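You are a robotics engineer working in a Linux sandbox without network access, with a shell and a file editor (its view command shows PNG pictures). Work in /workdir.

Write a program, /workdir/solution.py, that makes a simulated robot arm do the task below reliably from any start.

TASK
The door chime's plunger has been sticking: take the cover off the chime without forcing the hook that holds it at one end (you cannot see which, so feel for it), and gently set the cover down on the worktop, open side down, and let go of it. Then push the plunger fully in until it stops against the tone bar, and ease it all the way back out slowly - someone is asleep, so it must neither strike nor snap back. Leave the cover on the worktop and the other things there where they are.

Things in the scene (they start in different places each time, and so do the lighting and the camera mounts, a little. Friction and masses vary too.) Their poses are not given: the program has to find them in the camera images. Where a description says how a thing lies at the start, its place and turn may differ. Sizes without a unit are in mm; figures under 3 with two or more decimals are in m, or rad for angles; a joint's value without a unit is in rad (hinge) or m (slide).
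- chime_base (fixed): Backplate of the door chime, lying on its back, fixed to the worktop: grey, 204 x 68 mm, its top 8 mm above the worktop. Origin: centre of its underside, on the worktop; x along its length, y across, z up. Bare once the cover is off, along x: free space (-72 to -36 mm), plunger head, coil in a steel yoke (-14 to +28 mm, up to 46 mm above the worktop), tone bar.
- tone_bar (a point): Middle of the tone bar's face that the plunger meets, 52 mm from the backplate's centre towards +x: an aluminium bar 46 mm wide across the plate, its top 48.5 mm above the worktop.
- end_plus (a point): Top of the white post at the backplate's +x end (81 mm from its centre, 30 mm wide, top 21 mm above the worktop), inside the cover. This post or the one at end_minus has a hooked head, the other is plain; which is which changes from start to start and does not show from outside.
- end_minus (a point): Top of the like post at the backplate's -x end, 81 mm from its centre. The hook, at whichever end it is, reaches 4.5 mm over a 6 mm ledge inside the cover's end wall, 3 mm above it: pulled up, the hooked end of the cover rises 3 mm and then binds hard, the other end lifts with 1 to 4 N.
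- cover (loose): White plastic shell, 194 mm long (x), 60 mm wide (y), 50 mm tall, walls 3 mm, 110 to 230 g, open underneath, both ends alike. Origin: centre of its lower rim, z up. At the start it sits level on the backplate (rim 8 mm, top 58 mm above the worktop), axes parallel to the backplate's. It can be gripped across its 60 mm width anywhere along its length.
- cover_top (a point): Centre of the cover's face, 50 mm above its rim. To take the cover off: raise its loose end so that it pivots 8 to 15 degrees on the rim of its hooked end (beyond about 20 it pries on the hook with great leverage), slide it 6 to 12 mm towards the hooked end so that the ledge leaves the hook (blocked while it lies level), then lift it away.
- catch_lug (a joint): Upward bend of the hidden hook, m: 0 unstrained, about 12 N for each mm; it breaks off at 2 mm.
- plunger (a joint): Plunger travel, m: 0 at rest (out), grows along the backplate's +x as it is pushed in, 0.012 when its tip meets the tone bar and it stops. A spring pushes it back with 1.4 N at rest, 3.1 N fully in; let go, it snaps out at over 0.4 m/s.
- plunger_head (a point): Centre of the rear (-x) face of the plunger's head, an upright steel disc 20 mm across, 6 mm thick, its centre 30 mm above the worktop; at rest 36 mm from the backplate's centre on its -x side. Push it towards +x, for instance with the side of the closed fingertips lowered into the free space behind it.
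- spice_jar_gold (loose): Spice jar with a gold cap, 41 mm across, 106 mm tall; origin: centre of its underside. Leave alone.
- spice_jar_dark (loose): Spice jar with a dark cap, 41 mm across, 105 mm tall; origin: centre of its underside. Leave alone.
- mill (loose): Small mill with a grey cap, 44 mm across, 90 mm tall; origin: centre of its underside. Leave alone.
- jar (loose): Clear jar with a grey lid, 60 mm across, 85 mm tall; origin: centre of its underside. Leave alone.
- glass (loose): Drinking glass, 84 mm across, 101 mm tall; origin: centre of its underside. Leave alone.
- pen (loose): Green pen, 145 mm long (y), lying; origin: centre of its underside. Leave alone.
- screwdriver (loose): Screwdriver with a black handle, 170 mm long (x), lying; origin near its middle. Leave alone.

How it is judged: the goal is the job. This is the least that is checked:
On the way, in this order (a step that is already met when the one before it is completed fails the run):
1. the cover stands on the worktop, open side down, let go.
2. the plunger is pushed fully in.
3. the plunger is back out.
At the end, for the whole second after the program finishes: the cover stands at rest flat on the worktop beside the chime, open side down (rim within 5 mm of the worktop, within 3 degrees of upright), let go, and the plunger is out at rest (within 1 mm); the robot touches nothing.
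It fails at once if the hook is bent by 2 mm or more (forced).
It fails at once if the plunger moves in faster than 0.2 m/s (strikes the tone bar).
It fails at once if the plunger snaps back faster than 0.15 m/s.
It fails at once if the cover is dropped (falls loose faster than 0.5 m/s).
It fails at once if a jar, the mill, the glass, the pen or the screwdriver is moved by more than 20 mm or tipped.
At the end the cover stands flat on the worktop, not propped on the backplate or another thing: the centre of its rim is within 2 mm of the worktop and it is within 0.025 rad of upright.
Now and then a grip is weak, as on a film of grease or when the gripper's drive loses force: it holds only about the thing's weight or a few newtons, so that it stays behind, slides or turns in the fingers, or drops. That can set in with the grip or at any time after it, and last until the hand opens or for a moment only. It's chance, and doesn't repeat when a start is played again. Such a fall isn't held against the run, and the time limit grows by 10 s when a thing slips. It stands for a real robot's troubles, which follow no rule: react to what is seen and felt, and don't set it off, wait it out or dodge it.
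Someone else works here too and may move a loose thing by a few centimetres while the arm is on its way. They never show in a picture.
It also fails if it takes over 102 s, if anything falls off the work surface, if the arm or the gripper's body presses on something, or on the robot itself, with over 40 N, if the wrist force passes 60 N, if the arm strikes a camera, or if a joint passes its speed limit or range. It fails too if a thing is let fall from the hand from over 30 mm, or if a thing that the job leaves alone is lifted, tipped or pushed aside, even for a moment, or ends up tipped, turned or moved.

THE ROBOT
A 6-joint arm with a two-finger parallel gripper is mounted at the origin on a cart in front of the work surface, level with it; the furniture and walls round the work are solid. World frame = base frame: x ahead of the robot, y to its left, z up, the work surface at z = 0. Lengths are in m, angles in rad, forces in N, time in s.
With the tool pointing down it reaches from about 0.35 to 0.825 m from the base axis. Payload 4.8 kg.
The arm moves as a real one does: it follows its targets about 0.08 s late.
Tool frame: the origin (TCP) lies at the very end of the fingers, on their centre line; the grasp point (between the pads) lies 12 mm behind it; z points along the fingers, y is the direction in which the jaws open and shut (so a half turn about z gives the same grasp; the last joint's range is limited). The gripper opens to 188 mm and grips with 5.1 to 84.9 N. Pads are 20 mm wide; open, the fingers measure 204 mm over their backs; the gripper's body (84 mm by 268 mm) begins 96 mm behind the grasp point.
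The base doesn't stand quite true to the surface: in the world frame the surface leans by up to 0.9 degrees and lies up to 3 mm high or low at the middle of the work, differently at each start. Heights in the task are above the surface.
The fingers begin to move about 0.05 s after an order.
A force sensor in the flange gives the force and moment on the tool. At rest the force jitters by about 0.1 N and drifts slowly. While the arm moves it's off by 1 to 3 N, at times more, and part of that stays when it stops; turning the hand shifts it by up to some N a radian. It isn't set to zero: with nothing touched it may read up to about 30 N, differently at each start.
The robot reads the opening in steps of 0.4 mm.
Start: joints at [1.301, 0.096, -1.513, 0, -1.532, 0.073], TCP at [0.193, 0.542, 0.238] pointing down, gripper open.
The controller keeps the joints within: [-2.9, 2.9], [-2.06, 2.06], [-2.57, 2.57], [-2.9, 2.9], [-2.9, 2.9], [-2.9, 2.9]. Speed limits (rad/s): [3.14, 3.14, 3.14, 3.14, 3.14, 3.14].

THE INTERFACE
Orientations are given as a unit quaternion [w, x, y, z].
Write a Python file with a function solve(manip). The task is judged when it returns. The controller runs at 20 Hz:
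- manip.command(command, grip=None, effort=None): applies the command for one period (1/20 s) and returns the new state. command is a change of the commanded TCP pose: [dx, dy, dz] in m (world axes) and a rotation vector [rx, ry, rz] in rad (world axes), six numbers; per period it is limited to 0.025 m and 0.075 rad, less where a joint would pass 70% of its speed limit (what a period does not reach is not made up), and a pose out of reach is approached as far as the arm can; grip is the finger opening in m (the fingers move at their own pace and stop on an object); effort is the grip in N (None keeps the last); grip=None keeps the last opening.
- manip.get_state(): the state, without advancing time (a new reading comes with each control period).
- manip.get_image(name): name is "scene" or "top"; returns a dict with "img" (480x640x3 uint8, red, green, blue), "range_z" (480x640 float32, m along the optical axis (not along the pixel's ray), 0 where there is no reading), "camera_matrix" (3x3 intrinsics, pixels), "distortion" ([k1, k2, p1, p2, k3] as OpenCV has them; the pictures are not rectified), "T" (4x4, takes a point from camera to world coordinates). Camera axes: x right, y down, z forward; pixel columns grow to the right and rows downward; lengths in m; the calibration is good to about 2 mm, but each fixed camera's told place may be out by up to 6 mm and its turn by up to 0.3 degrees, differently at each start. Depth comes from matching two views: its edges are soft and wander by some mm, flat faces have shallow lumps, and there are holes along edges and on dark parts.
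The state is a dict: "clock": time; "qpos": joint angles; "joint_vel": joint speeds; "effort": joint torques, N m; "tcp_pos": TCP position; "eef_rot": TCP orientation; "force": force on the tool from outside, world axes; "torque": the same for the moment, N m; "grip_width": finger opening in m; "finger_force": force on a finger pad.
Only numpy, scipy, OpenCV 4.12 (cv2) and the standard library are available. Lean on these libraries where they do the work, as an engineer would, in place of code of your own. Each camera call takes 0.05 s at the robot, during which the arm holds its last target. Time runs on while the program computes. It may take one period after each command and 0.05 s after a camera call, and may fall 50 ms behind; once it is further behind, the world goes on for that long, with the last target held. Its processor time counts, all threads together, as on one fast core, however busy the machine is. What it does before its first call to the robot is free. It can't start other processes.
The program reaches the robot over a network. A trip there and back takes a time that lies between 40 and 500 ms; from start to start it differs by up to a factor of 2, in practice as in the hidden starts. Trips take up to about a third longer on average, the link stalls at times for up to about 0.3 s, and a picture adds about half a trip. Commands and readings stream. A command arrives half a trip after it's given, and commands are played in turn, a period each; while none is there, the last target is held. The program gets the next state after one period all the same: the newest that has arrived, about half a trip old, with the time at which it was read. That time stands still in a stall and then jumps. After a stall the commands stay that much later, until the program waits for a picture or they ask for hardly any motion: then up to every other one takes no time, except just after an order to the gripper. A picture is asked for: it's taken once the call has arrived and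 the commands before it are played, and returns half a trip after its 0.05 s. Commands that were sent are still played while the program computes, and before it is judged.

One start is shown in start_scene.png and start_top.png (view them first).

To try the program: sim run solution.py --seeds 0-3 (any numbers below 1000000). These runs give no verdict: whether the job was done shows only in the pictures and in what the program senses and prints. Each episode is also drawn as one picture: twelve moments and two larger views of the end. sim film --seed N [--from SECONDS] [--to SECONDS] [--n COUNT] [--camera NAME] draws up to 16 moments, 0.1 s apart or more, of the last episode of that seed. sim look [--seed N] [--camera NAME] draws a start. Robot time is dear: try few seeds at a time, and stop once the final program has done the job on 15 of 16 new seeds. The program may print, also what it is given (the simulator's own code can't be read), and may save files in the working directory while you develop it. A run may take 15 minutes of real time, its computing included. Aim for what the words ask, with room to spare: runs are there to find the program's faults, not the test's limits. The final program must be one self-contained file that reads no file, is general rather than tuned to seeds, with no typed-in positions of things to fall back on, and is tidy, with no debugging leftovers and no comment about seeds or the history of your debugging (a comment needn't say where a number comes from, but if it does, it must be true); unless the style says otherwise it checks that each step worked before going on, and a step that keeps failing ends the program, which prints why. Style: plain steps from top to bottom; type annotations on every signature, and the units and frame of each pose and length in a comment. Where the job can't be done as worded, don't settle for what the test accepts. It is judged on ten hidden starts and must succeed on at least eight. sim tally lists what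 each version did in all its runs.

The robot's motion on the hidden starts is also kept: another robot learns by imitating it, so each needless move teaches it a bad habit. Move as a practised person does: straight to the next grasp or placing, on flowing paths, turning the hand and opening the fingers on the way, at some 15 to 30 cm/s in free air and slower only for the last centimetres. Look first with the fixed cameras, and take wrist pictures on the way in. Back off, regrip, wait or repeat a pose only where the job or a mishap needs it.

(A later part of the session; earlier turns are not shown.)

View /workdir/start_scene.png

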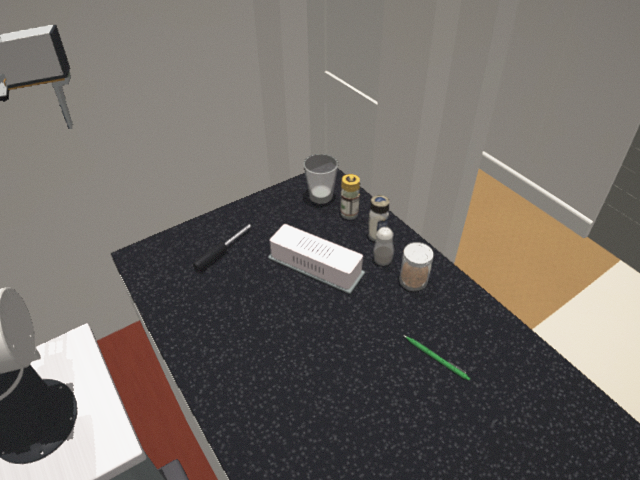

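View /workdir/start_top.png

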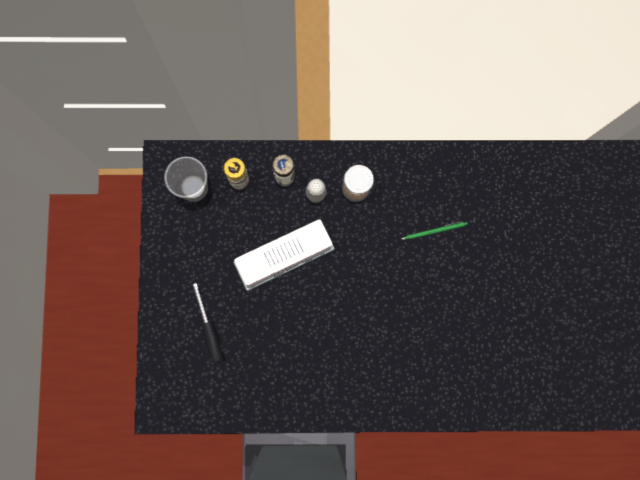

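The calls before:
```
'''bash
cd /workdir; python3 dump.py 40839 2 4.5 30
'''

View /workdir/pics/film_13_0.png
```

```text
 4.53 reach_fo [-0.0 -0.0 76.4] [   2.2   41.4  134.4] [-0.3  0.1  1.5] [ 1.8 -5.4  0.1] M -0.30 0.14 G 0.62 86.0 0
 4.64 reach_fo [-0.0 -0.0 64.4] [ -1.0  20.0 124.8] [-0.3  0.0  0.7] [ 2.7 -6.0 -0.0] M -0.25 0.02 G 0.77 86.0 0
 4.68 reach_fo [-0.0 -0.0 53.9] [ -1.9  14.0 120.6] [-0.2  0.0  0.5] [ 0.5 -6.2  1.1] M -0.21 -0.02 G 0.11 86.0 0
 4.83 reach_fo [-0.0 -0.0 45.4] [ -2.6   0.9 101.9] [-0.1  0.0 -0.0] [ 2.0 -5.4 -0.7] M -0.21 0.00 G 0.55 86.0 0
 4.93 reach_fo [-0.0 -0.0 39.4] [-0.1 -3.2 90.5] [-0.3 -0.2 -0.1] [ 4.3 -5.5  1.3] M -0.27 -0.10 G 1.09 86.0 0
 5.00 reach_fo [-0.0 -0.0 34.9] [ 0.5 -3.1 81.5] [-0.3 -0.2 -0.0] [ 2.4 -5.7  0.2] M -0.16 -0.02 G 0.64 86.0 0
 5.12 reach_fo [-0.0 -0.0 31.9] [ 0.4 -1.8 65.9] [-0.1 -0.1  0.0] [ 1.4 -4.0 -0.6] M -0.16 -0.02 G 0.36 86.0 0
 5.22 reach_fo [-0.0 -0.0 30.3] [ 0.4 -0.9 54.3] [-0.0 -0.0  0.1] [ 2.3 -5.7  0.1] M -0.14 -0.02 G 0.61 86.0 0
 5.34 close_on [-0.0 -0.0 30.0] [ 0.6 -0.3 44.8] [-0.0 -0.0  0.1] [ 2.2 -4.3 -0.2] M -0.14 -0.01 G 0.60 86.0 0
 5.42 close_on [ 0.0 -0.0 30.0] [ 0.8 -0.1 40.3] [-0.0  0.0  0.1] [ 2.2 -4.2 -0.7] M -0.16 -0.01 G 0.58 86.0 0
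 5.51 close_on [ 0.0 -0.0 30.0] [  1.1   0.2  36.0] [-0.0  0.0  0.2] [ 1.7 -4.9  0.0] M -0.17 -0.02 G 0.45 86.0 0
 5.62 close_on [ 0.0 -0.0 30.0] [  1.5   0.5  32.3] [-0.0  0.0  0.2] [ 2.1 -4.1 -0.1] M -0.16 -0.03 G 0.55 86.0 0
 5.72 close_on [ 0.0 -0.0 30.0] [  1.7   0.7  30.9] [-0.0  0.0  0.2] [ 2.1 -5.1 -0.2] M -0.17 -0.02 G 0.56 86.0 0
 5.83 close_on [ 0.0 -0.0 30.0] [  2.0   0.9  30.5] [-0.0 -0.0  0.2] [ 2.7 -4.4  0.0] M -0.12 -0.06 G 0.67 84.4 0
 5.88 close_on [ 0.0 -0.0 30.0] [  1.6   0.6  30.5] [-0.0 -0.0  0.2] [ 2.2 -5.1  0.4] M -0.17 -0.02 G 0.59 74.5 0
 6.04 close_on [ 0.0 -0.0 30.0] [ 0.9 -0.1 30.6] [-0.0 -0.0  0.1] [ 2.8 -4.4  0.4] M -0.15 -0.09 G 0.68 60.0 12
 6.13 close_on [ 0.0 -0.0 30.0] [ 0.5 -0.4 30.6] [-0.0 -0.0  0.1] [ 2.6 -4.2 -0.4] M -0.16 -0.07 G 0.63 60.0 12
 6.22 feel_for [ 0.0 -0.0 30.3] [ 0.3 -0.5 30.6] [-0.0 -0.0  0.0] [ 0.3  0.2 -0.3] M -0.02 -0.04 G 0.03 60.0 12
 6.34 feel_for [ 0.0 -0.1 31.0] [ 0.1 -0.6 30.5] [-0.0 -0.0  0.0] [ 0.6  0.3 -0.5] M -0.01 -0.04 G 0.12 60.0 12
 6.43 feel_for [-0.0 -0.2 32.0] [ 0.1 -0.7 30.6] [-0.0 -0.0 -0.0] [ 0.5  0.4 -0.4] M -0.00 -0.04 G 0.09 60.0 12
 6.53 feel_for [ 0.0 -0.3 32.8] [ 0.1 -0.7 30.6] [-0.0 -0.0 -0.0] [ 0.3  0.1 -0.9] M -0.03 -0.02 G 0.07 60.0 40
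 6.62 feel_for [ 0.0 -0.4 33.4] [ 0.1 -0.7 30.6] [-0.0 -0.0 -0.0] [ 0.4  0.5 -0.4] M -0.02 -0.05 G 0.07 60.0 40
 6.73 feel_for [ 0.0 -0.4 33.8] [ 0.0 -0.7 30.6] [-0.0 -0.0 -0.0] [ 0.6  0.3 -0.3] M -0.01 -0.04 G 0.13 60.0 40
 6.79 feel_for [ 0.0 -0.4 34.2] [ 0.0 -0.7 30.6] [-0.0 -0.0 -0.0] [ 0.6  0.4 -0.4] M 0.00 -0.05 G 0.12 60.0 40
 6.89 feel_for [ 0.0 -0.4 34.6] [-0.3 -0.5 30.6] [ 0.0  0.0 -0.0] [ 1.3  0.0 -0.3] M -0.15 -0.26 G 0.09 60.0 40
 7.03 feel_for [ 0.0 -0.4 35.0] [-0.3  0.1 30.6] [ 0.1  0.0 -0.3] [ 3.0 -1.1 -1.4] M -0.26 -0.72 G 0.10 60.0 40
 7.12 feel_for [ 0.0 -0.4 35.4] [-0.3  0.4 30.7] [ 0.2  0.0 -0.4] [ 3.9 -0.6 -1.6] M -0.30 -0.96 G 0.10 60.0 40
 7.23 feel_for [ 0.0 -0.4 35.8] [-0.3  0.7 31.1] [ 0.2  0.1 -0.2] [ 4.9  0.2 -2.8] M -0.12 -1.07 G 0.27 60.0 40
 7.34 feel_for [ 0.0 -0.4 36.2] [-0.3  0.7 31.7] [ 0.2  0.1  0.0] [ 4.1 -0.7 -2.8] M -0.12 -0.96 G 0.15 60.0 40
 7.43 feel_for [ 0.0 -0.4 36.6] [-0.3  0.7 32.7] [ 0.2  0.1  0.1] [ 3.6  0.2 -3.0] M -0.02 -0.85 G 0.15 60.0 40
 7.53 feel_for [ 0.0 -0.4 37.0] [-0.4  0.6 33.8] [ 0.2  0.1  0.1] [ 2.9  0.1 -4.0] M -0.03 -0.75 G 0.06 60.0 40
 7.58 feel_for [ 0.0 -0.4 37.4] [-0.4  0.6 34.0] [ 0.2  0.1  0.1] [ 2.7 -0.1 -4.9] M -0.10 -0.69 G 0.05 60.0 40
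 7.72 feel_for [ 0.0 -0.4 37.8] [-0.5  0.6 34.6] [ 0.2  0.1  0.1] [ 2.1  0.5 -7.3] M -0.02 -0.84 G -0.26 60.0 40
 7.84 feel_for [ 0.0 -0.4 38.2] [-0.6  0.4 35.1] [ 0.2  0.0  0.1] [ 2.0  0.2 -8.9] M -0.03 -0.92 G -0.36 60.0 40
 7.93 free_cov [-0.1 -0.4 38.5] [-0.8  0.3 35.7] [ 0.2  0.1  0.0] [ 1.3  0.4 -8.9] M -0.03 -0.66 G -0.30 60.0 40
 8.03 free_cov [-0.4 -0.4 39.0] [-1.0  0.2 36.3] [ 0.2  0.1 -0.0] [ 0.7  0.7 -9.6] M 0.07 -0.54 G -0.35 60.0 40
 8.11 free_cov [-1.0 -0.4 40.0] [-1.2 -0.1 36.9] [ 0.1  0.1 -0.2] [-0.3  0.6 -9.1] M 0.10 -0.48 G -0.56 60.0 40
 8.21 free_cov [-1.9 -0.4 41.5] [-1.3 -0.4 37.7] [ 0.1  0.1 -0.4] [-1.3  1.2 -8.9] M 0.13 -0.35 G -0.69 60.0 40
 8.28 free_cov [-2.8 -0.4 43.0] [-1.5 -0.3 38.1] [ 0.1  0.2 -0.3] [-1.4  0.5 -8.8] M 0.09 -0.26 G -0.63 60.0 40
 8.38 free_cov [-3.8 -0.4 44.5] [-1.7 -0.2 38.7] [ 0.1  0.1 -0.2] [-1.3  1.2 -9.4] M 0.13 -0.30 G -0.65 60.0 40
 8.54 free_cov [-4.7 -0.4 46.0] [-1.5 -1.5 42.5] [ 0.0 -0.5 -0.0] [-0.5  0.8 -8.7] M 0.19 -0.24 G -0.41 60.0 40
 8.62 free_cov [-5.8 -0.4 47.4] [-1.3 -1.8 43.3] [-0.0 -1.3 -0.0] [-1.5  0.6 -7.7] M 0.25 -0.10 G -0.56 60.0 40
 8.73 free_cov [-7.0 -0.4 48.4] [-1.7 -2.0 44.8] [-0.1 -2.6  0.0] [ 0.7  0.7 -4.3] M 0.22 -0.14 G -0.00 60.0 40
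 8.83 free_cov [-8.5 -0.4 48.9] [-2.5 -2.3 46.3] [-0.2 -3.9  0.1] [ 0.5  0.7 -3.3] M 0.07 -0.07 G -0.00 60.0 40
 8.93 free_cov [-10.3  -0.4  49.0] [-3.7 -2.3 47.4] [-0.2 -4.9  0.1] [-0.3  0.3 -0.6] M -0.01 0.15 G 0.05 60.0 40
 9.03 free_cov [-12.1  -0.4  49.0] [-5.0 -1.9 48.4] [-0.1 -6.2  0.0] [-0.7 -0.3  0.1] M -0.01 0.24 G 0.05 60.0 40
 9.13 free_cov [-13.9  -0.4  49.0] [-6.1 -1.8 49.6] [-0.1 -7.2  0.0] [ 0.3  0.1  1.7] M 0.06 0.26 G 0.40 60.0 40
 9.23 free_cov [-15.4  -0.4  49.3] [-7.2 -1.8 50.5] [-0.1 -7.9  0.0] [ 0.6  0.4  2.8] M 0.04 0.27 G 0.53 60.0 40
 9.33 free_cov [-16.5  -0.4  50.0] [-8.6 -1.8 50.8] [-0.1 -8.2  0.0] [ 1.4 -0.0  4.1] M 0.04 0.25 G 0.80 60.0 40
 9.42 free_cov [-17.0  -0.4  51.3] [-9.9 -1.7 50.8] [-0.1 -8.3  0.0] [ 1.4  0.0  5.1] M 0.02 0.25 G 0.82 60.0 40
 9.52 free_cov [-17.1  -0.4  53.0] [-11.6  -1.6  50.6] [-0.1 -8.3  0.0] [ 1.5  0.0  5.6] M 0.01 0.25 G 0.89 60.0 40
 9.63 free_cov [-17.1  -0.4  54.8] [-14.5  -1.3  49.9] [-0.1 -8.2  0.1] [ 0.3 -0.5  4.7] M 0.03 0.60 G 0.86 60.0 40
 9.74 free_cov [-17.1  -0.4  56.6] [-16.3  -1.1  49.6] [-0.0 -8.2  0.0] [-0.4 -0.0  3.4] M 0.02 0.51 G 0.54 60.0 40
 9.82 free_cov [-17.1  -0.4  57.9] [-16.7  -1.1  49.9] [-0.0 -8.2  0.0] [-0.0 -0.4  1.9] M -0.02 0.42 G 0.49 60.0 40
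 9.89 free_cov [-17.1  -0.4  58.7] [-16.9  -1.1  50.3] [-0.0 -8.2  0.0] [-0.5 -0.3  0.2] M -0.04 0.31 G 0.17 60.0 40
10.03 free_cov [-17.1  -0.4  59.0] [-17.7   0.2  51.8] [ 0.1 -8.2  0.0] [ 0.2  0.5 -0.8] M 0.01 0.29 G 0.31 60.0 40
10.12 free_cov [-17.1  -0.4  59.0] [-18.1   0.9  52.7] [ 0.2 -8.1  0.0] [ 0.5 -0.1 -0.5] M 0.00 0.28 G 0.41 60.0 40
10.22 free_cov [-17.1  -0.4  59.0] [-18.4   1.5  54.1] [ 0.3 -8.1 -0.0] [-0.4  0.6 -0.9] M 0.01 0.31 G 0.17 60.0 40
10.33 set_cove [-17.1  -0.4  59.6] [-17.6   0.5  56.9] [ 0.1 -8.2 -0.0] [ 0.2 -0.3 -0.4] M -0.01 0.28 G 0.31 60.0 40
10.43 set_cove [-17.1  -0.4  62.7] [-17.2   0.0  58.4] [ 0.1 -8.2 -0.0] [ 0.2  0.1 -0.4] M -0.01 0.28 G 0.31 60.0 40
10.54 set_cove [-17.1  -0.4  68.2] [-17.0  -0.3  59.0] [ 0.1 -8.2 -0.0] [ 0.2  0.3 -0.4] M 0.01 0.29 G 0.32 60.0 40
10.64 set_cove [-17.1  -0.4  76.1] [-16.9  -0.4  59.2] [ 0.1 -8.2 -0.0] [-0.2  0.2 -0.5] M 0.01 0.28 G 0.22 60.0 40
10.72 set_cove [-18.2   0.8  85.7] [-17.1  -0.5  59.4] [ 0.1 -8.2 -0.1] [ 0.2  0.3 -0.7] M 0.03 0.26 G 0.30 60.0 18
10.81 set_cove [-22.7   5.6  93.4] [-18.6  -1.8  61.6] [-0.0 -7.9 -0.2] [-0.8 -0.2 -0.5] M -0.03 0.27 G 0.03 60.0 18
10.93 set_cove [-30.5  13.9  98.7] [-20.8  -4.0  68.1] [-0.2 -6.9 -0.4] [-0.9 -0.4 -1.3] M 0.04 0.30 G 0.01 60.0 18
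11.03 set_cove [-41.7  25.8 101.5] [-22.0  -5.2  74.8] [-0.3 -5.2 -0.5] [-1.7 -1.6 -0.9] M -0.10 0.35 G -0.15 60.0 18
11.14 set_cove [-56.1  41.1 102.0] [-20.1  -3.2  84.7] [-0.2 -2.7 -0.4] [-0.7  0.4 -1.1] M -0.05 0.07 G -0.14 60.0 18
11.23 set_cove [-71.2  57.1 102.0] [-20.0  -0.7  92.8] [-0.4 -0.8 -0.2] [ 0.2  0.8 -0.7] M -0.04 0.04 G 0.10 60.0 18
11.34 set_cove [-86.3  73.2 102.0] [-22.7   7.4  97.1] [-0.3  0.9  0.1] [ 1.8  1.8 -3.6] M 0.16 -0.24 G 0.27 60.0 18
11.43 set_cove [-99.8  87.5 100.5] [-31.6  14.4 101.8] [-0.4  1.9  0.1] [-0.3 -2.6 -3.5] M -0.15 -0.11 G -0.16 60.0 18
11.52 set_cove [-109.9   98.3   96.0] [-43.0  27.0 103.5] [-0.3  2.4  0.0] [ 0.7 -1.3 -3.2] M -0.13 -0.21 G 0.02 60.0 18
11.63 set_cove [-116.7  105.5   88.3] [-60.3  47.1 104.1] [-0.1  2.7  0.1] [-0.7 -0.5 -0.5] M -0.01 -0.09 G -0.29 60.0 18
11.73 set_cove [-120.1  109.1   77.4] [-74.0  63.2 104.2] [ 0.1  2.9  0.2] [-0.2 -1.6 -2.0] M 0.01 -0.05 G -0.07 60.0 18
11.82 set_cove [-120.6  109.6   63.9] [-85.3  75.3 104.4] [-0.2  2.6  0.2] [-1.7  0.5 -1.1] M -0.02 -0.09 G -0.54 60.0 18
11.89 set_cove [-120.6  109.6   51.7] [-94.6  85.3 103.5] [-0.1  2.7  0.2] [-1.0 -1.0 -2.6] M 0.02 -0.05 G -0.30 60.0 18
11.96 set_cove [-120.6  109.6   42.0] [-102.8   94.2  101.2] [ 0.0  2.8  0.2] [ 0.3 -0.6 -2.3] M 0.03 -0.04 G 0.07 60.0 18
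12.07 set_cove [-120.6  109.6   34.8] [-113.0  104.7   93.7] [ 0.1  2.9  0.2] [ 0.2  0.5 -1.9] M 0.01 -0.06 G 0.03 60.0 18
12.21 set_cove [-120.6  109.6   30.1] [-118.0  109.4   79.3] [ 0.0  2.8  0.2] [-0.8 -0.3 -2.3] M 0.03 -0.06 G -0.25 60.0 18
12.31 set_cove [-120.6  109.6   27.7] [-118.2  108.5   67.2] [-0.3  2.6  0.2] [-0.1  0.1 -1.7] M 0.01 -0.06 G -0.06 60.0 18
12.42 set_cove [-120.6  109.6   25.9] [-118.0  107.1   53.2] [-0.4  2.5  0.1] [-0.4  1.9 -2.3] M -0.00 -0.06 G -0.14 60.0 18
12.52 set_cove [-120.6  109.6   24.6] [-119.3  108.0   42.7] [-0.2  2.6  0.1] [ 0.5  1.1 -2.8] M -0.01 -0.07 G 0.10 60.0 18
12.62 set_cove [-120.6  109.6   23.8] [-119.9  108.3   35.2] [-0.1  2.7  0.0] [-0.2  0.7 -1.9] M -0.01 -0.08 G -0.10 60.0 18
12.74 set_cove [-120.6  109.6   23.3] [-120.4  108.7   29.9] [-0.1  2.7  0.0] [-0.2  0.3 -1.8] M -0.00 -0.09 G -0.12 60.0 18
12.84 set_cove [-120.6  109.6   22.8] [-120.4  108.6   27.7] [-0.1  2.8  0.0] [-0.0  0.3 -1.8] M -0.01 -0.10 G -0.07 60.0 18
12.94 set_cove [-120.6  109.6   22.3] [-120.5  108.8   26.0] [-0.0  2.8 -0.0] [-0.2 -0.2 -2.0] M -0.03 -0.08 G -0.12 60.0 18
13.01 set_cove [-120.6  109.6   21.8] [-120.6  108.8   25.2] [-0.0  2.8 -0.0] [ 0.1 -0.4 -0.8] M 0.01 -0.03 G 0.01 60.0 18
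13.14 set_cove [-120.6  109.6   21.3] [-120.6  108.6   24.7] [-0.1  2.8 -0.1] [ 0.7 -0.0  1.2] M 0.10 0.04 G 0.22 60.0 18
13.23 set_cove [-120.6  109.6   20.8] [-120.6  108.6   24.2] [-0.1  2.8 -0.1] [ 0.7  0.0  0.9] M 0.04 0.04 G 0.22 60.0 18
13.33 set_cove [-120.6  109.6   20.3] [-120.6  108.6   23.5] [-0.1  2.8 -0.1] [ 0.2  0.1  0.9] M 0.03 0.06 G 0.10 60.0 18
13.39 set_cove [-120.6  109.6   19.8] [-120.6  108.7   23.1] [-0.1  2.8 -0.1] [ 0.5 -0.1  1.1] M 0.01 0.04 G 0.16 60.0 18
13.53 set_cove [-120.6  109.6   19.3] [-120.7  108.7   22.8] [-0.0  2.8 -0.0] [ 0.5  1.1  4.5] M 0.11 0.04 G 0.11 60.0 18
13.64 take_cov [-120.6  109.6   19.1] [-120.7  108.7   22.8] [-0.0  2.8 -0.0] [ 0.5  1.2  6.9] M 0.09 0.03 G 0.06 60.0 18
14.39 reach_be [-120.6  109.6   19.9] [-120.9  108.9   19.2] [-0.0  2.8  0.0] [-0.0 -0.1 -0.2] M -0.05 -0.08 G -0.08 86.0 0
14.48 reach_be [-120.6  109.6   23.8] [-120.9  108.9   19.2] [-0.0  2.8  0.0] [-0.2  0.2 -0.0] M -0.02 -0.06 G -0.11 86.0 0
14.55 reach_be [-120.6  109.6   30.8] [-121.0  109.0   19.1] [-0.0  2.8  0.0] [-0.5  0.5 -0.6] M 0.01 -0.04 G -0.18 86.0 0
14.65 reach_be [-120.6  109.6   40.9] [-120.9  109.0   19.1] [-0.0  2.8  0.0] [-0.5  0.1 -0.7] M -0.01 -0.06 G -0.17 86.0 0
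14.79 reach_be [-120.6  109.6   54.1] [-120.9  109.0   19.1] [-0.0  2.8  0.0] [-0.4  0.2 -0.8] M -0.01 -0.05 G -0.14 86.0 0
14.90 reach_be [-119.1  107.0   66.4] [-122.6  111.0   19.5] [ 0.3  3.0  0.0] [-0.9  0.1 -2.2] M -0.02 -0.07 G -0.28 86.0 0
14.97 reach_be [-114.8   99.6   75.6] [-123.5  112.2   23.3] [ 0.4  3.2 -0.0] [-0.6  1.2 -2.0] M 0.01 -0.04 G -0.16 86.0 0
15.05 reach_be [-107.7   87.4   81.7] [-122.8  111.3   31.0] [ 0.3  3.1 -0.0] [-1.2 -0.1 -0.2] M -0.03 -0.07 G -0.38 86.0 0
15.18 reach_be [-97.9  70.3  84.7] [-121.7  109.9   49.0] [ 0.1  3.0  0.0] [ 0.5  1.1 -0.9] M 0.00 -0.06 G 0.08 86.0 0
15.28 reach_be [-85.6  49.2  85.0] [-119.8  107.8   61.3] [-0.1  2.8  0.1] [ 0.5 -0.1 -0.2] M -0.07 -0.10 G 0.06 86.0 0
15.39 reach_be [-74.4  29.8  83.8] [-118.8  105.5   72.6] [ 0.2  2.9  0.1] [-0.6 -0.2  0.2] M 0.04 -0.05 G -0.22 86.0 0
15.47 reach_be [-66.0  15.1  79.9] [-114.1   97.5   80.3] [-0.0  2.6  0.1] [-0.6  0.8 -0.3] M 0.01 -0.03 G -0.19 82.1 0
15.59 reach_be [-60.3   5.3  73.3] [-104.2   80.5   87.1] [ 0.0  2.1  0.1] [-0.7 -0.0  0.1] M 0.06 -0.01 G -0.21 55.8 0
15.68 reach_be [-57.4   0.3  64.8] [-94.1  63.1  88.8] [ 0.0  1.7  0.1] [ 0.4 -0.2 -0.6] M 0.04 -0.02 G 0.09 34.0 0
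15.80 reach_be [-57.0  -0.4  55.3] [-79.6  38.0  88.3] [-0.1  1.0  0.1] [ 0.6  0.6  0.2] M -0.02 -0.00 G 0.15 6.9 0
15.89 reach_be [-57.0  -0.4  46.7] [-70.2  21.6  86.1] [-0.3  0.5  0.1] [ 0.3  0.0  0.2] M 0.02 0.03 G 0.11 1.1 0
15.97 reach_be [-57.0  -0.4  39.4] [-64.2  11.1  81.8] [-0.2  0.3  0.1] [ 0.8  0.1 -0.1] M -0.06 -0.04 G 0.17 0.4 0
16.05 reach_be [-57.0  -0.4  34.2] [-60.3   4.3  76.6] [-0.2  0.1  0.1] [-0.4 -0.9  0.7] M -0.04 0.00 G -0.12 0.4 0
16.18 reach_be [-57.0  -0.4  30.5] [-57.1  -0.8  63.7] [-0.1 -0.0  0.0] [-0.5 -0.2 -0.7] M -0.01 0.02 G -0.11 0.4 0
16.30 reach_be [-57.0  -0.4  28.1] [-55.2  -3.5  54.6] [-0.3 -0.2  0.0] [-0.1 -1.0  0.4] M -0.05 -0.02 G -0.04 0.4 0
16.37 reach_be [-57.0  -0.4  27.0] [-55.8  -2.7  48.2] [-0.2 -0.1  0.0] [-1.1 -0.6 -0.2] M 0.02 0.04 G -0.28 0.4 0
16.50 work_plu [-56.8  -0.4  27.0] [-56.4  -1.7  38.0] [-0.1 -0.1  0.0] [ 0.4  0.2 -0.2] M -0.01 -0.01 G 0.11 0.4 0
16.60 work_plu [-55.8  -0.4  27.0] [-56.7  -1.4  33.2] [-0.1 -0.0 -0.0] [-0.2  0.3  0.1] M 0.00 0.00 G -0.06 0.4 0
16.68 work_plu [-54.0  -0.4  27.0] [-56.9  -1.2  30.6] [-0.0 -0.0 -0.0] [ 0.1  0.7 -0.0] M -0.01 0.01 G 0.03 0.4 0
16.72 work_plu [-52.1  -0.4  27.0] [-57.0  -1.1  29.8] [-0.0 -0.0 -0.0] [ 0.1  1.2 -0.2] M 0.02 0.03 G 0.04 0.4 0
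16.88 work_plu [-50.6  -0.4  27.0] [-57.1  -1.1  27.7] [-0.0  0.0 -0.0] [ 0.1 -0.9  0.1] M -0.00 0.00 G 0.03 0.4 0
16.98 work_plu [-49.5  -0.4  27.0] [-57.1  -1.0  27.3] [ 0.0  0.0 -0.0] [-0.4 -0.7  0.3] M -0.02 0.00 G -0.10 0.4 0
17.08 work_plu [-48.5  -0.4  27.0] [-57.3  -0.7  26.0] [ 0.1  0.1 -0.1] [-0.4 -1.2  1.4] M -0.03 0.03 G -0.07 0.4 0
17.19 work_plu [-47.5  -0.4  27.0] [-56.0   0.3  25.1] [ 0.2  0.2 -0.2] [-0.3 -0.6 -0.2] M 0.01 0.01 G -0.07 0.4 0
17.29 work_plu [-46.5  -0.4  27.0] [-53.4  -0.3  26.0] [ 0.1  0.1 -0.1] [-0.2 -0.6 -0.1] M -0.02 -0.04 G -0.08 0.4 0
17.38 work_plu [-45.5  -0.4  27.0] [-51.5  -0.8  26.6] [ 0.0  0.0 -0.1] [-0.5 -1.2 -0.4] M -0.02 0.01 G -0.13 0.4 0
17.45 work_plu [-44.5  -0.4  27.0] [-50.3  -0.9  26.9] [ 0.0  0.0 -0.0] [-1.0 -0.8 -0.3] M -0.02 0.04 G -0.25 0.4 0
17.52 work_plu [-43.5  -0.4  27.0] [-49.1  -1.1  27.1] [-0.0 -0.0 -0.0] [-0.6 -0.5 -0.8] M -0.02 0.02 G -0.15 0.4 0
17.62 work_plu [-42.5  -0.4  27.0] [-47.8  -1.2  27.2] [-0.1 -0.0 -0.0] [-0.5 -0.5 -1.1] M -0.03 0.02 G -0.11 0.4 0
17.77 work_plu [-41.5  -0.4  27.0] [-47.6  -1.2  27.3] [ 0.0  0.0 -0.1] [-1.3 -0.5 -1.0] M -0.08 0.18 G -0.18 0.4 0
17.85 work_plu [-40.5  -0.4  27.0] [-47.6  -1.2  27.3] [ 0.1  0.1 -0.1] [-1.0 -0.3 -1.2] M -0.05 0.14 G -0.14 0.4 0
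17.98 work_plu [-39.5  -0.4  27.0] [-47.6  -1.1  27.3] [ 0.2  0.1 -0.2] [-1.1 -0.3 -0.8] M -0.03 0.12 G -0.18 0.4 0
18.07 work_plu [-38.5  -0.4  27.0] [-47.6  -1.1  27.4] [ 0.2  0.2 -0.3] [-2.0 -1.5 -0.6] M -0.25 0.38 G -0.17 0.4 1
18.19 work_plu [-37.9  -0.4  27.0] [-45.1  -1.0  27.4] [ 0.2  0.2 -0.2] [-3.0 -2.0 -1.2] M -0.32 0.44 G -0.38 0.4 1
18.29 work_plu [-37.4  -0.4  27.0] [-43.1  -1.0  27.4] [ 0.1  0.1 -0.1] [-2.1 -2.5 -0.9] M -0.37 0.49 G -0.10 0.4 1
18.38 work_plu [-36.5  -0.4  27.0] [-41.8  -1.0  27.4] [ 0.0  0.1 -0.1] [-2.5 -2.4 -0.4] M -0.41 0.54 G -0.15 0.4 1
18.44 work_plu [-35.5  -0.4  27.0] [-40.8  -1.0  27.4] [ 0.0  0.1 -0.0] [-2.9 -2.3 -0.6] M -0.43 0.58 G -0.23 0.4 1
18.58 work_plu [-34.7  -0.4  27.0] [-39.1  -1.0  27.4] [ 0.0  0.1  0.0] [-2.9 -2.4 -0.4] M -0.43 0.62 G -0.17 0.4 1
18.69 work_plu [-34.2  -0.4  27.0] [-38.6  -1.0  27.4] [-0.0  0.1  0.0] [-3.0 -2.2 -1.2] M -0.43 0.64 G -0.19 0.4 1
18.76 work_plu [-33.9  -0.4  27.0] [-38.9  -1.0  27.5] [-0.0  0.2  0.1] [-3.2 -2.0 -1.3] M -0.41 0.65 G -0.23 0.4 1
18.88 work_plu [-33.6  -0.4  27.0] [-37.6  -1.0  27.5] [-0.0  0.2  0.1] [-2.9 -2.3 -1.1] M -0.38 0.68 G -0.13 0.4 1
18.99 work_plu [-33.3  -0.4  27.0] [-36.4  -1.0  27.5] [-0.0  0.2  0.1] [-3.5 -2.5 -1.4] M -0.35 0.71 G -0.26 0.4 1
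19.09 work_plu [-33.0  -0.4  27.0] [-35.6  -1.0  27.5] [-0.0  0.1  0.1] [-3.5 -2.4 -1.4] M -0.33 0.73 G -0.24 0.4 2
19.17 work_plu [-32.7  -0.4  27.0] [-35.5  -1.1  27.5] [-0.0  0.2  0.2] [-4.2 -1.6 -0.4] M -0.20 0.98 G -0.19 0.4 2
19.30 work_plu [-32.4  -0.4  27.0] [-35.4  -1.1  27.4] [-0.0  0.2  0.3] [-6.6 -0.1  1.1] M 0.08 1.48 G -0.33 0.4 3
19.38 work_plu [-32.1  -0.4  27.0] [-35.4  -1.1  27.4] [-0.0  0.2  0.3] [-7.4  0.4  1.4] M 0.19 1.65 G -0.39 0.4 4
19.49 work_plu [-32.1  -0.4  27.0] [-35.4  -1.1  27.4] [ 0.0  0.2  0.4] [-8.3  0.7  2.6] M 0.36 1.91 G -0.38 0.4 4
19.59 work_plu [-32.5  -0.4  27.0] [-35.3  -1.2  27.4] [ 0.0  0.2  0.4] [-9.1  1.5  3.3] M 0.47 2.11 G -0.39 0.4 5
19.68 work_plu [-33.2  -0.4  27.0] [-35.3  -1.1  27.4] [ 0.0  0.3  0.3] [-9.5  1.4  3.5] M 0.43 2.20 G -0.42 0.4 5
19.76 work_plu [-34.0  -0.4  27.0] [-35.3  -1.2  27.4] [ 0.0  0.3  0.3] [-9.9  1.4  3.6] M 0.43 2.31 G -0.42 0.4 5
19.85 work_plu [-34.8  -0.4  27.0] [-35.3  -1.1  27.4] [ 0.0  0.3  0.3] [-10.4   1.4   3.9] M 0.44 2.38 G -0.48 0.4 5
19.96 work_plu [-35.6  -0.4  27.0] [-35.3  -1.1  27.4] [ 0.0  0.3  0.3] [-10.4   1.4   4.2] M 0.44 2.41 G -0.46 0.4 5
20.10 work_plu [-36.4  -0.4  27.0] [-35.3  -1.1  27.4] [ 0.0  0.3  0.3] [-10.5   1.4   4.2] M 0.44 2.41 G -0.49 0.4 5
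20.20 work_plu [-37.2  -0.4  27.0] [-35.3  -1.2  27.4] [ 0.0  0.3  0.4] [-10.4   1.1   4.1] M 0.42 2.41 G -0.46 0.4 5
20.28 work_plu [-38.0  -0.4  27.0] [-35.3  -1.2  27.4] [ 0.0  0.3  0.4] [-10.7   1.2   4.0] M 0.41 2.41 G -0.53 0.4 5
20.38 work_plu [-38.8  -0.4  27.0] [-35.3  -1.2  27.4] [ 0.0  0.3  0.5] [-10.4   1.1   3.9] M 0.39 2.40 G -0.47 0.4 5
20.44 work_plu [-39.6  -0.4  27.0] [-35.3  -1.2  27.4] [ 0.0  0.3  0.5] [-10.2   1.0   3.9] M 0.38 2.40 G -0.42 0.4 5
20.59 work_plu [-40.4  -0.4  27.0] [-35.4  -1.2  27.4] [ 0.1  0.3  0.5] [-8.4  0.7  5.7] M 0.39 1.97 G -0.34 0.4 4
20.68 work_plu [-41.2  -0.4  27.0] [-35.4  -1.2  27.4] [ 0.0  0.2  0.4] [-6.2  0.0  4.4] M 0.19 1.44 G -0.27 0.4 3
20.78 work_plu [-42.0  -0.4  27.0] [-35.5  -1.1  27.3] [ 0.0  0.2  0.4] [-5.0 -0.0  4.0] M 0.11 1.09 G -0.28 0.4 2
20.89 work_plu [-42.8  -0.4  27.0] [-35.5  -1.1  27.3] [-0.0  0.0  0.3] [-3.2 -0.8  3.0] M 0.01 0.69 G -0.19 0.4 2
20.99 work_plu [-43.6  -0.4  27.0] [-36.9  -1.1  27.3] [-0.0 -0.0  0.2] [-3.2 -1.4  2.8] M -0.15 0.66 G -0.23 0.4 1
21.09 work_plu [-44.4  -0.4  27.0] [-38.8  -1.1  27.3] [-0.0 -0.0  0.1] [-2.4 -1.9  1.9] M -0.24 0.60 G -0.04 0.4 1
21.20 work_plu [-45.2  -0.4  27.0] [-40.4  -1.0  27.3] [-0.0 -0.0  0.1] [-2.3 -1.6  2.0] M -0.27 0.55 G -0.07 0.4 1
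21.30 work_plu [-46.0  -0.4  27.0] [-41.7  -1.0  27.3] [-0.0 -0.0  0.0] [-1.8 -1.1  0.9] M -0.31 0.52 G 0.01 0.4 1
21.40 work_plu [-46.8  -0.4  27.0] [-42.7  -1.0  27.3] [-0.0 -0.0 -0.0] [-1.5 -1.7  0.8] M -0.38 0.48 G 0.07 0.4 1
21.48 work_plu [-47.6  -0.4  27.0] [-43.3  -1.0  27.3] [-0.0 -0.1 -0.0] [-1.8 -1.8  0.5] M -0.38 0.47 G -0.02 0.4 1
21.60 work_plu [-48.4  -0.4  27.0] [-43.2  -1.0  27.3] [-0.0 -0.3 -0.1] [-1.4 -2.1  0.5] M -0.39 0.47 G 0.08 0.4 1
21.67 work_plu [-49.3  -0.4  27.0] [-42.9  -1.0  27.2] [-0.0 -0.4 -0.1] [-1.4 -1.9  0.2] M -0.39 0.47 G 0.08 0.4 1
21.74 work_plu [-50.4  -0.4  27.0] [-43.4  -1.0  27.2] [-0.0 -0.4 -0.1] [-1.3 -1.6  0.4] M -0.31 0.44 G 0.09 0.4 1
21.85 work_plu [-51.9  -0.4  27.0] [-45.0  -1.0  27.2] [-0.0 -0.3 -0.1] [-0.9 -1.9  1.2] M -0.27 0.40 G 0.16 0.4 1
21.99 work_plu [-53.0  -0.4  27.0] [-46.8  -1.0  27.3] [-0.0 -0.2 -0.0] [-1.4 -1.6  0.5] M -0.30 0.36 G -0.02 0.4 1
22.09 work_plu [-53.5  -0.4  27.0] [-47.6  -0.9  27.3] [-0.0 -0.2 -0.0] [-0.1 -0.8  0.4] M -0.03 0.01 G -0.01 0.4 0
22.15 work_plu [-53.6  -0.4  27.0] [-47.8  -0.3  27.2] [ 0.0 -0.1  0.0] [ 0.3 -0.2 -0.2] M 0.00 -0.01 G 0.06 0.4 0
22.15 work_plu [-53.6  -0.4  27.0] [-47.8  -0.3  27.2] [ 0.0 -0.1  0.0] [ 0.3 -0.2 -0.2] M 0.00 -0.01 G 0.06 0.4 0
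22.39 work_plu [-53.6  -0.4  27.0] [-48.9   1.2  27.4] [ 0.0 -0.1  0.3] [ 0.3 -0.1 -0.1] M 0.00 -0.01 G 0.07 0.4 0
22.49 work_plu [-53.6  -0.4  27.0] [-50.6   0.7  27.4] [ 0.0 -0.0  0.2] [-0.4 -0.3 -0.0] M -0.02 0.01 G -0.10 0.4 0
22.58          [-53.6  -0.4  29.5] [-51.7   0.1  27.4] [ 0.0 -0.0  0.1] [ 0.1 -0.5  0.1] M -0.02 -0.00 G 0.02 0.4 0
22.68          [-53.6  -0.4  35.3] [-52.8  -0.3  27.4] [ 0.0 -0.0  0.1] [-0.3 -0.8 -0.1] M -0.03 0.02 G -0.06 0.4 0
22.79          [-53.6  -0.4  44.5] [-53.3  -0.6  27.4] [ 0.0 -0.0  0.0] [ 0.3 -0.6 -0.3] M -0.01 -0.02 G 0.08 0.4 0
22.88          [-53.6  -0.4  57.0] [-53.5  -0.7  27.4] [ 0.0 -0.0 -0.0] [ 0.6 -0.3 -0.1] M -0.01 -0.02 G 0.13 0.4 0
22.96          [-53.6  -0.4  71.8] [-53.7  -0.8  27.5] [ 0.0  0.0 -0.0] [ 0.2 -0.2 -0.8] M -0.03 -0.02 G 0.04 0.4 0
23.06          [-53.6  -0.4  83.8] [-54.5  -0.1  29.7] [ 0.1  0.1 -0.0] [-0.7 -0.8  0.3] M -0.03 0.00 G -0.20 0.4 0
23.18          [-53.6  -0.4  92.6] [-55.6   1.6  35.3] [ 0.3  0.2 -0.0] [-0.8  1.0 -2.1] M 0.01 0.01 G -0.19 0.4 0
23.28          [-53.6  -0.4  97.9] [-55.0   0.8  47.0] [ 0.2  0.1 -0.0] [-0.9 -0.6 -0.7] M -0.02 -0.01 G -0.26 0.4 0
23.38          [-53.6  -0.4 100.0] [-54.4   0.0  60.1] [ 0.1  0.1  0.0] [ 0.2 -0.3 -0.2] M -0.00 -0.00 G 0.05 0.4 0
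```

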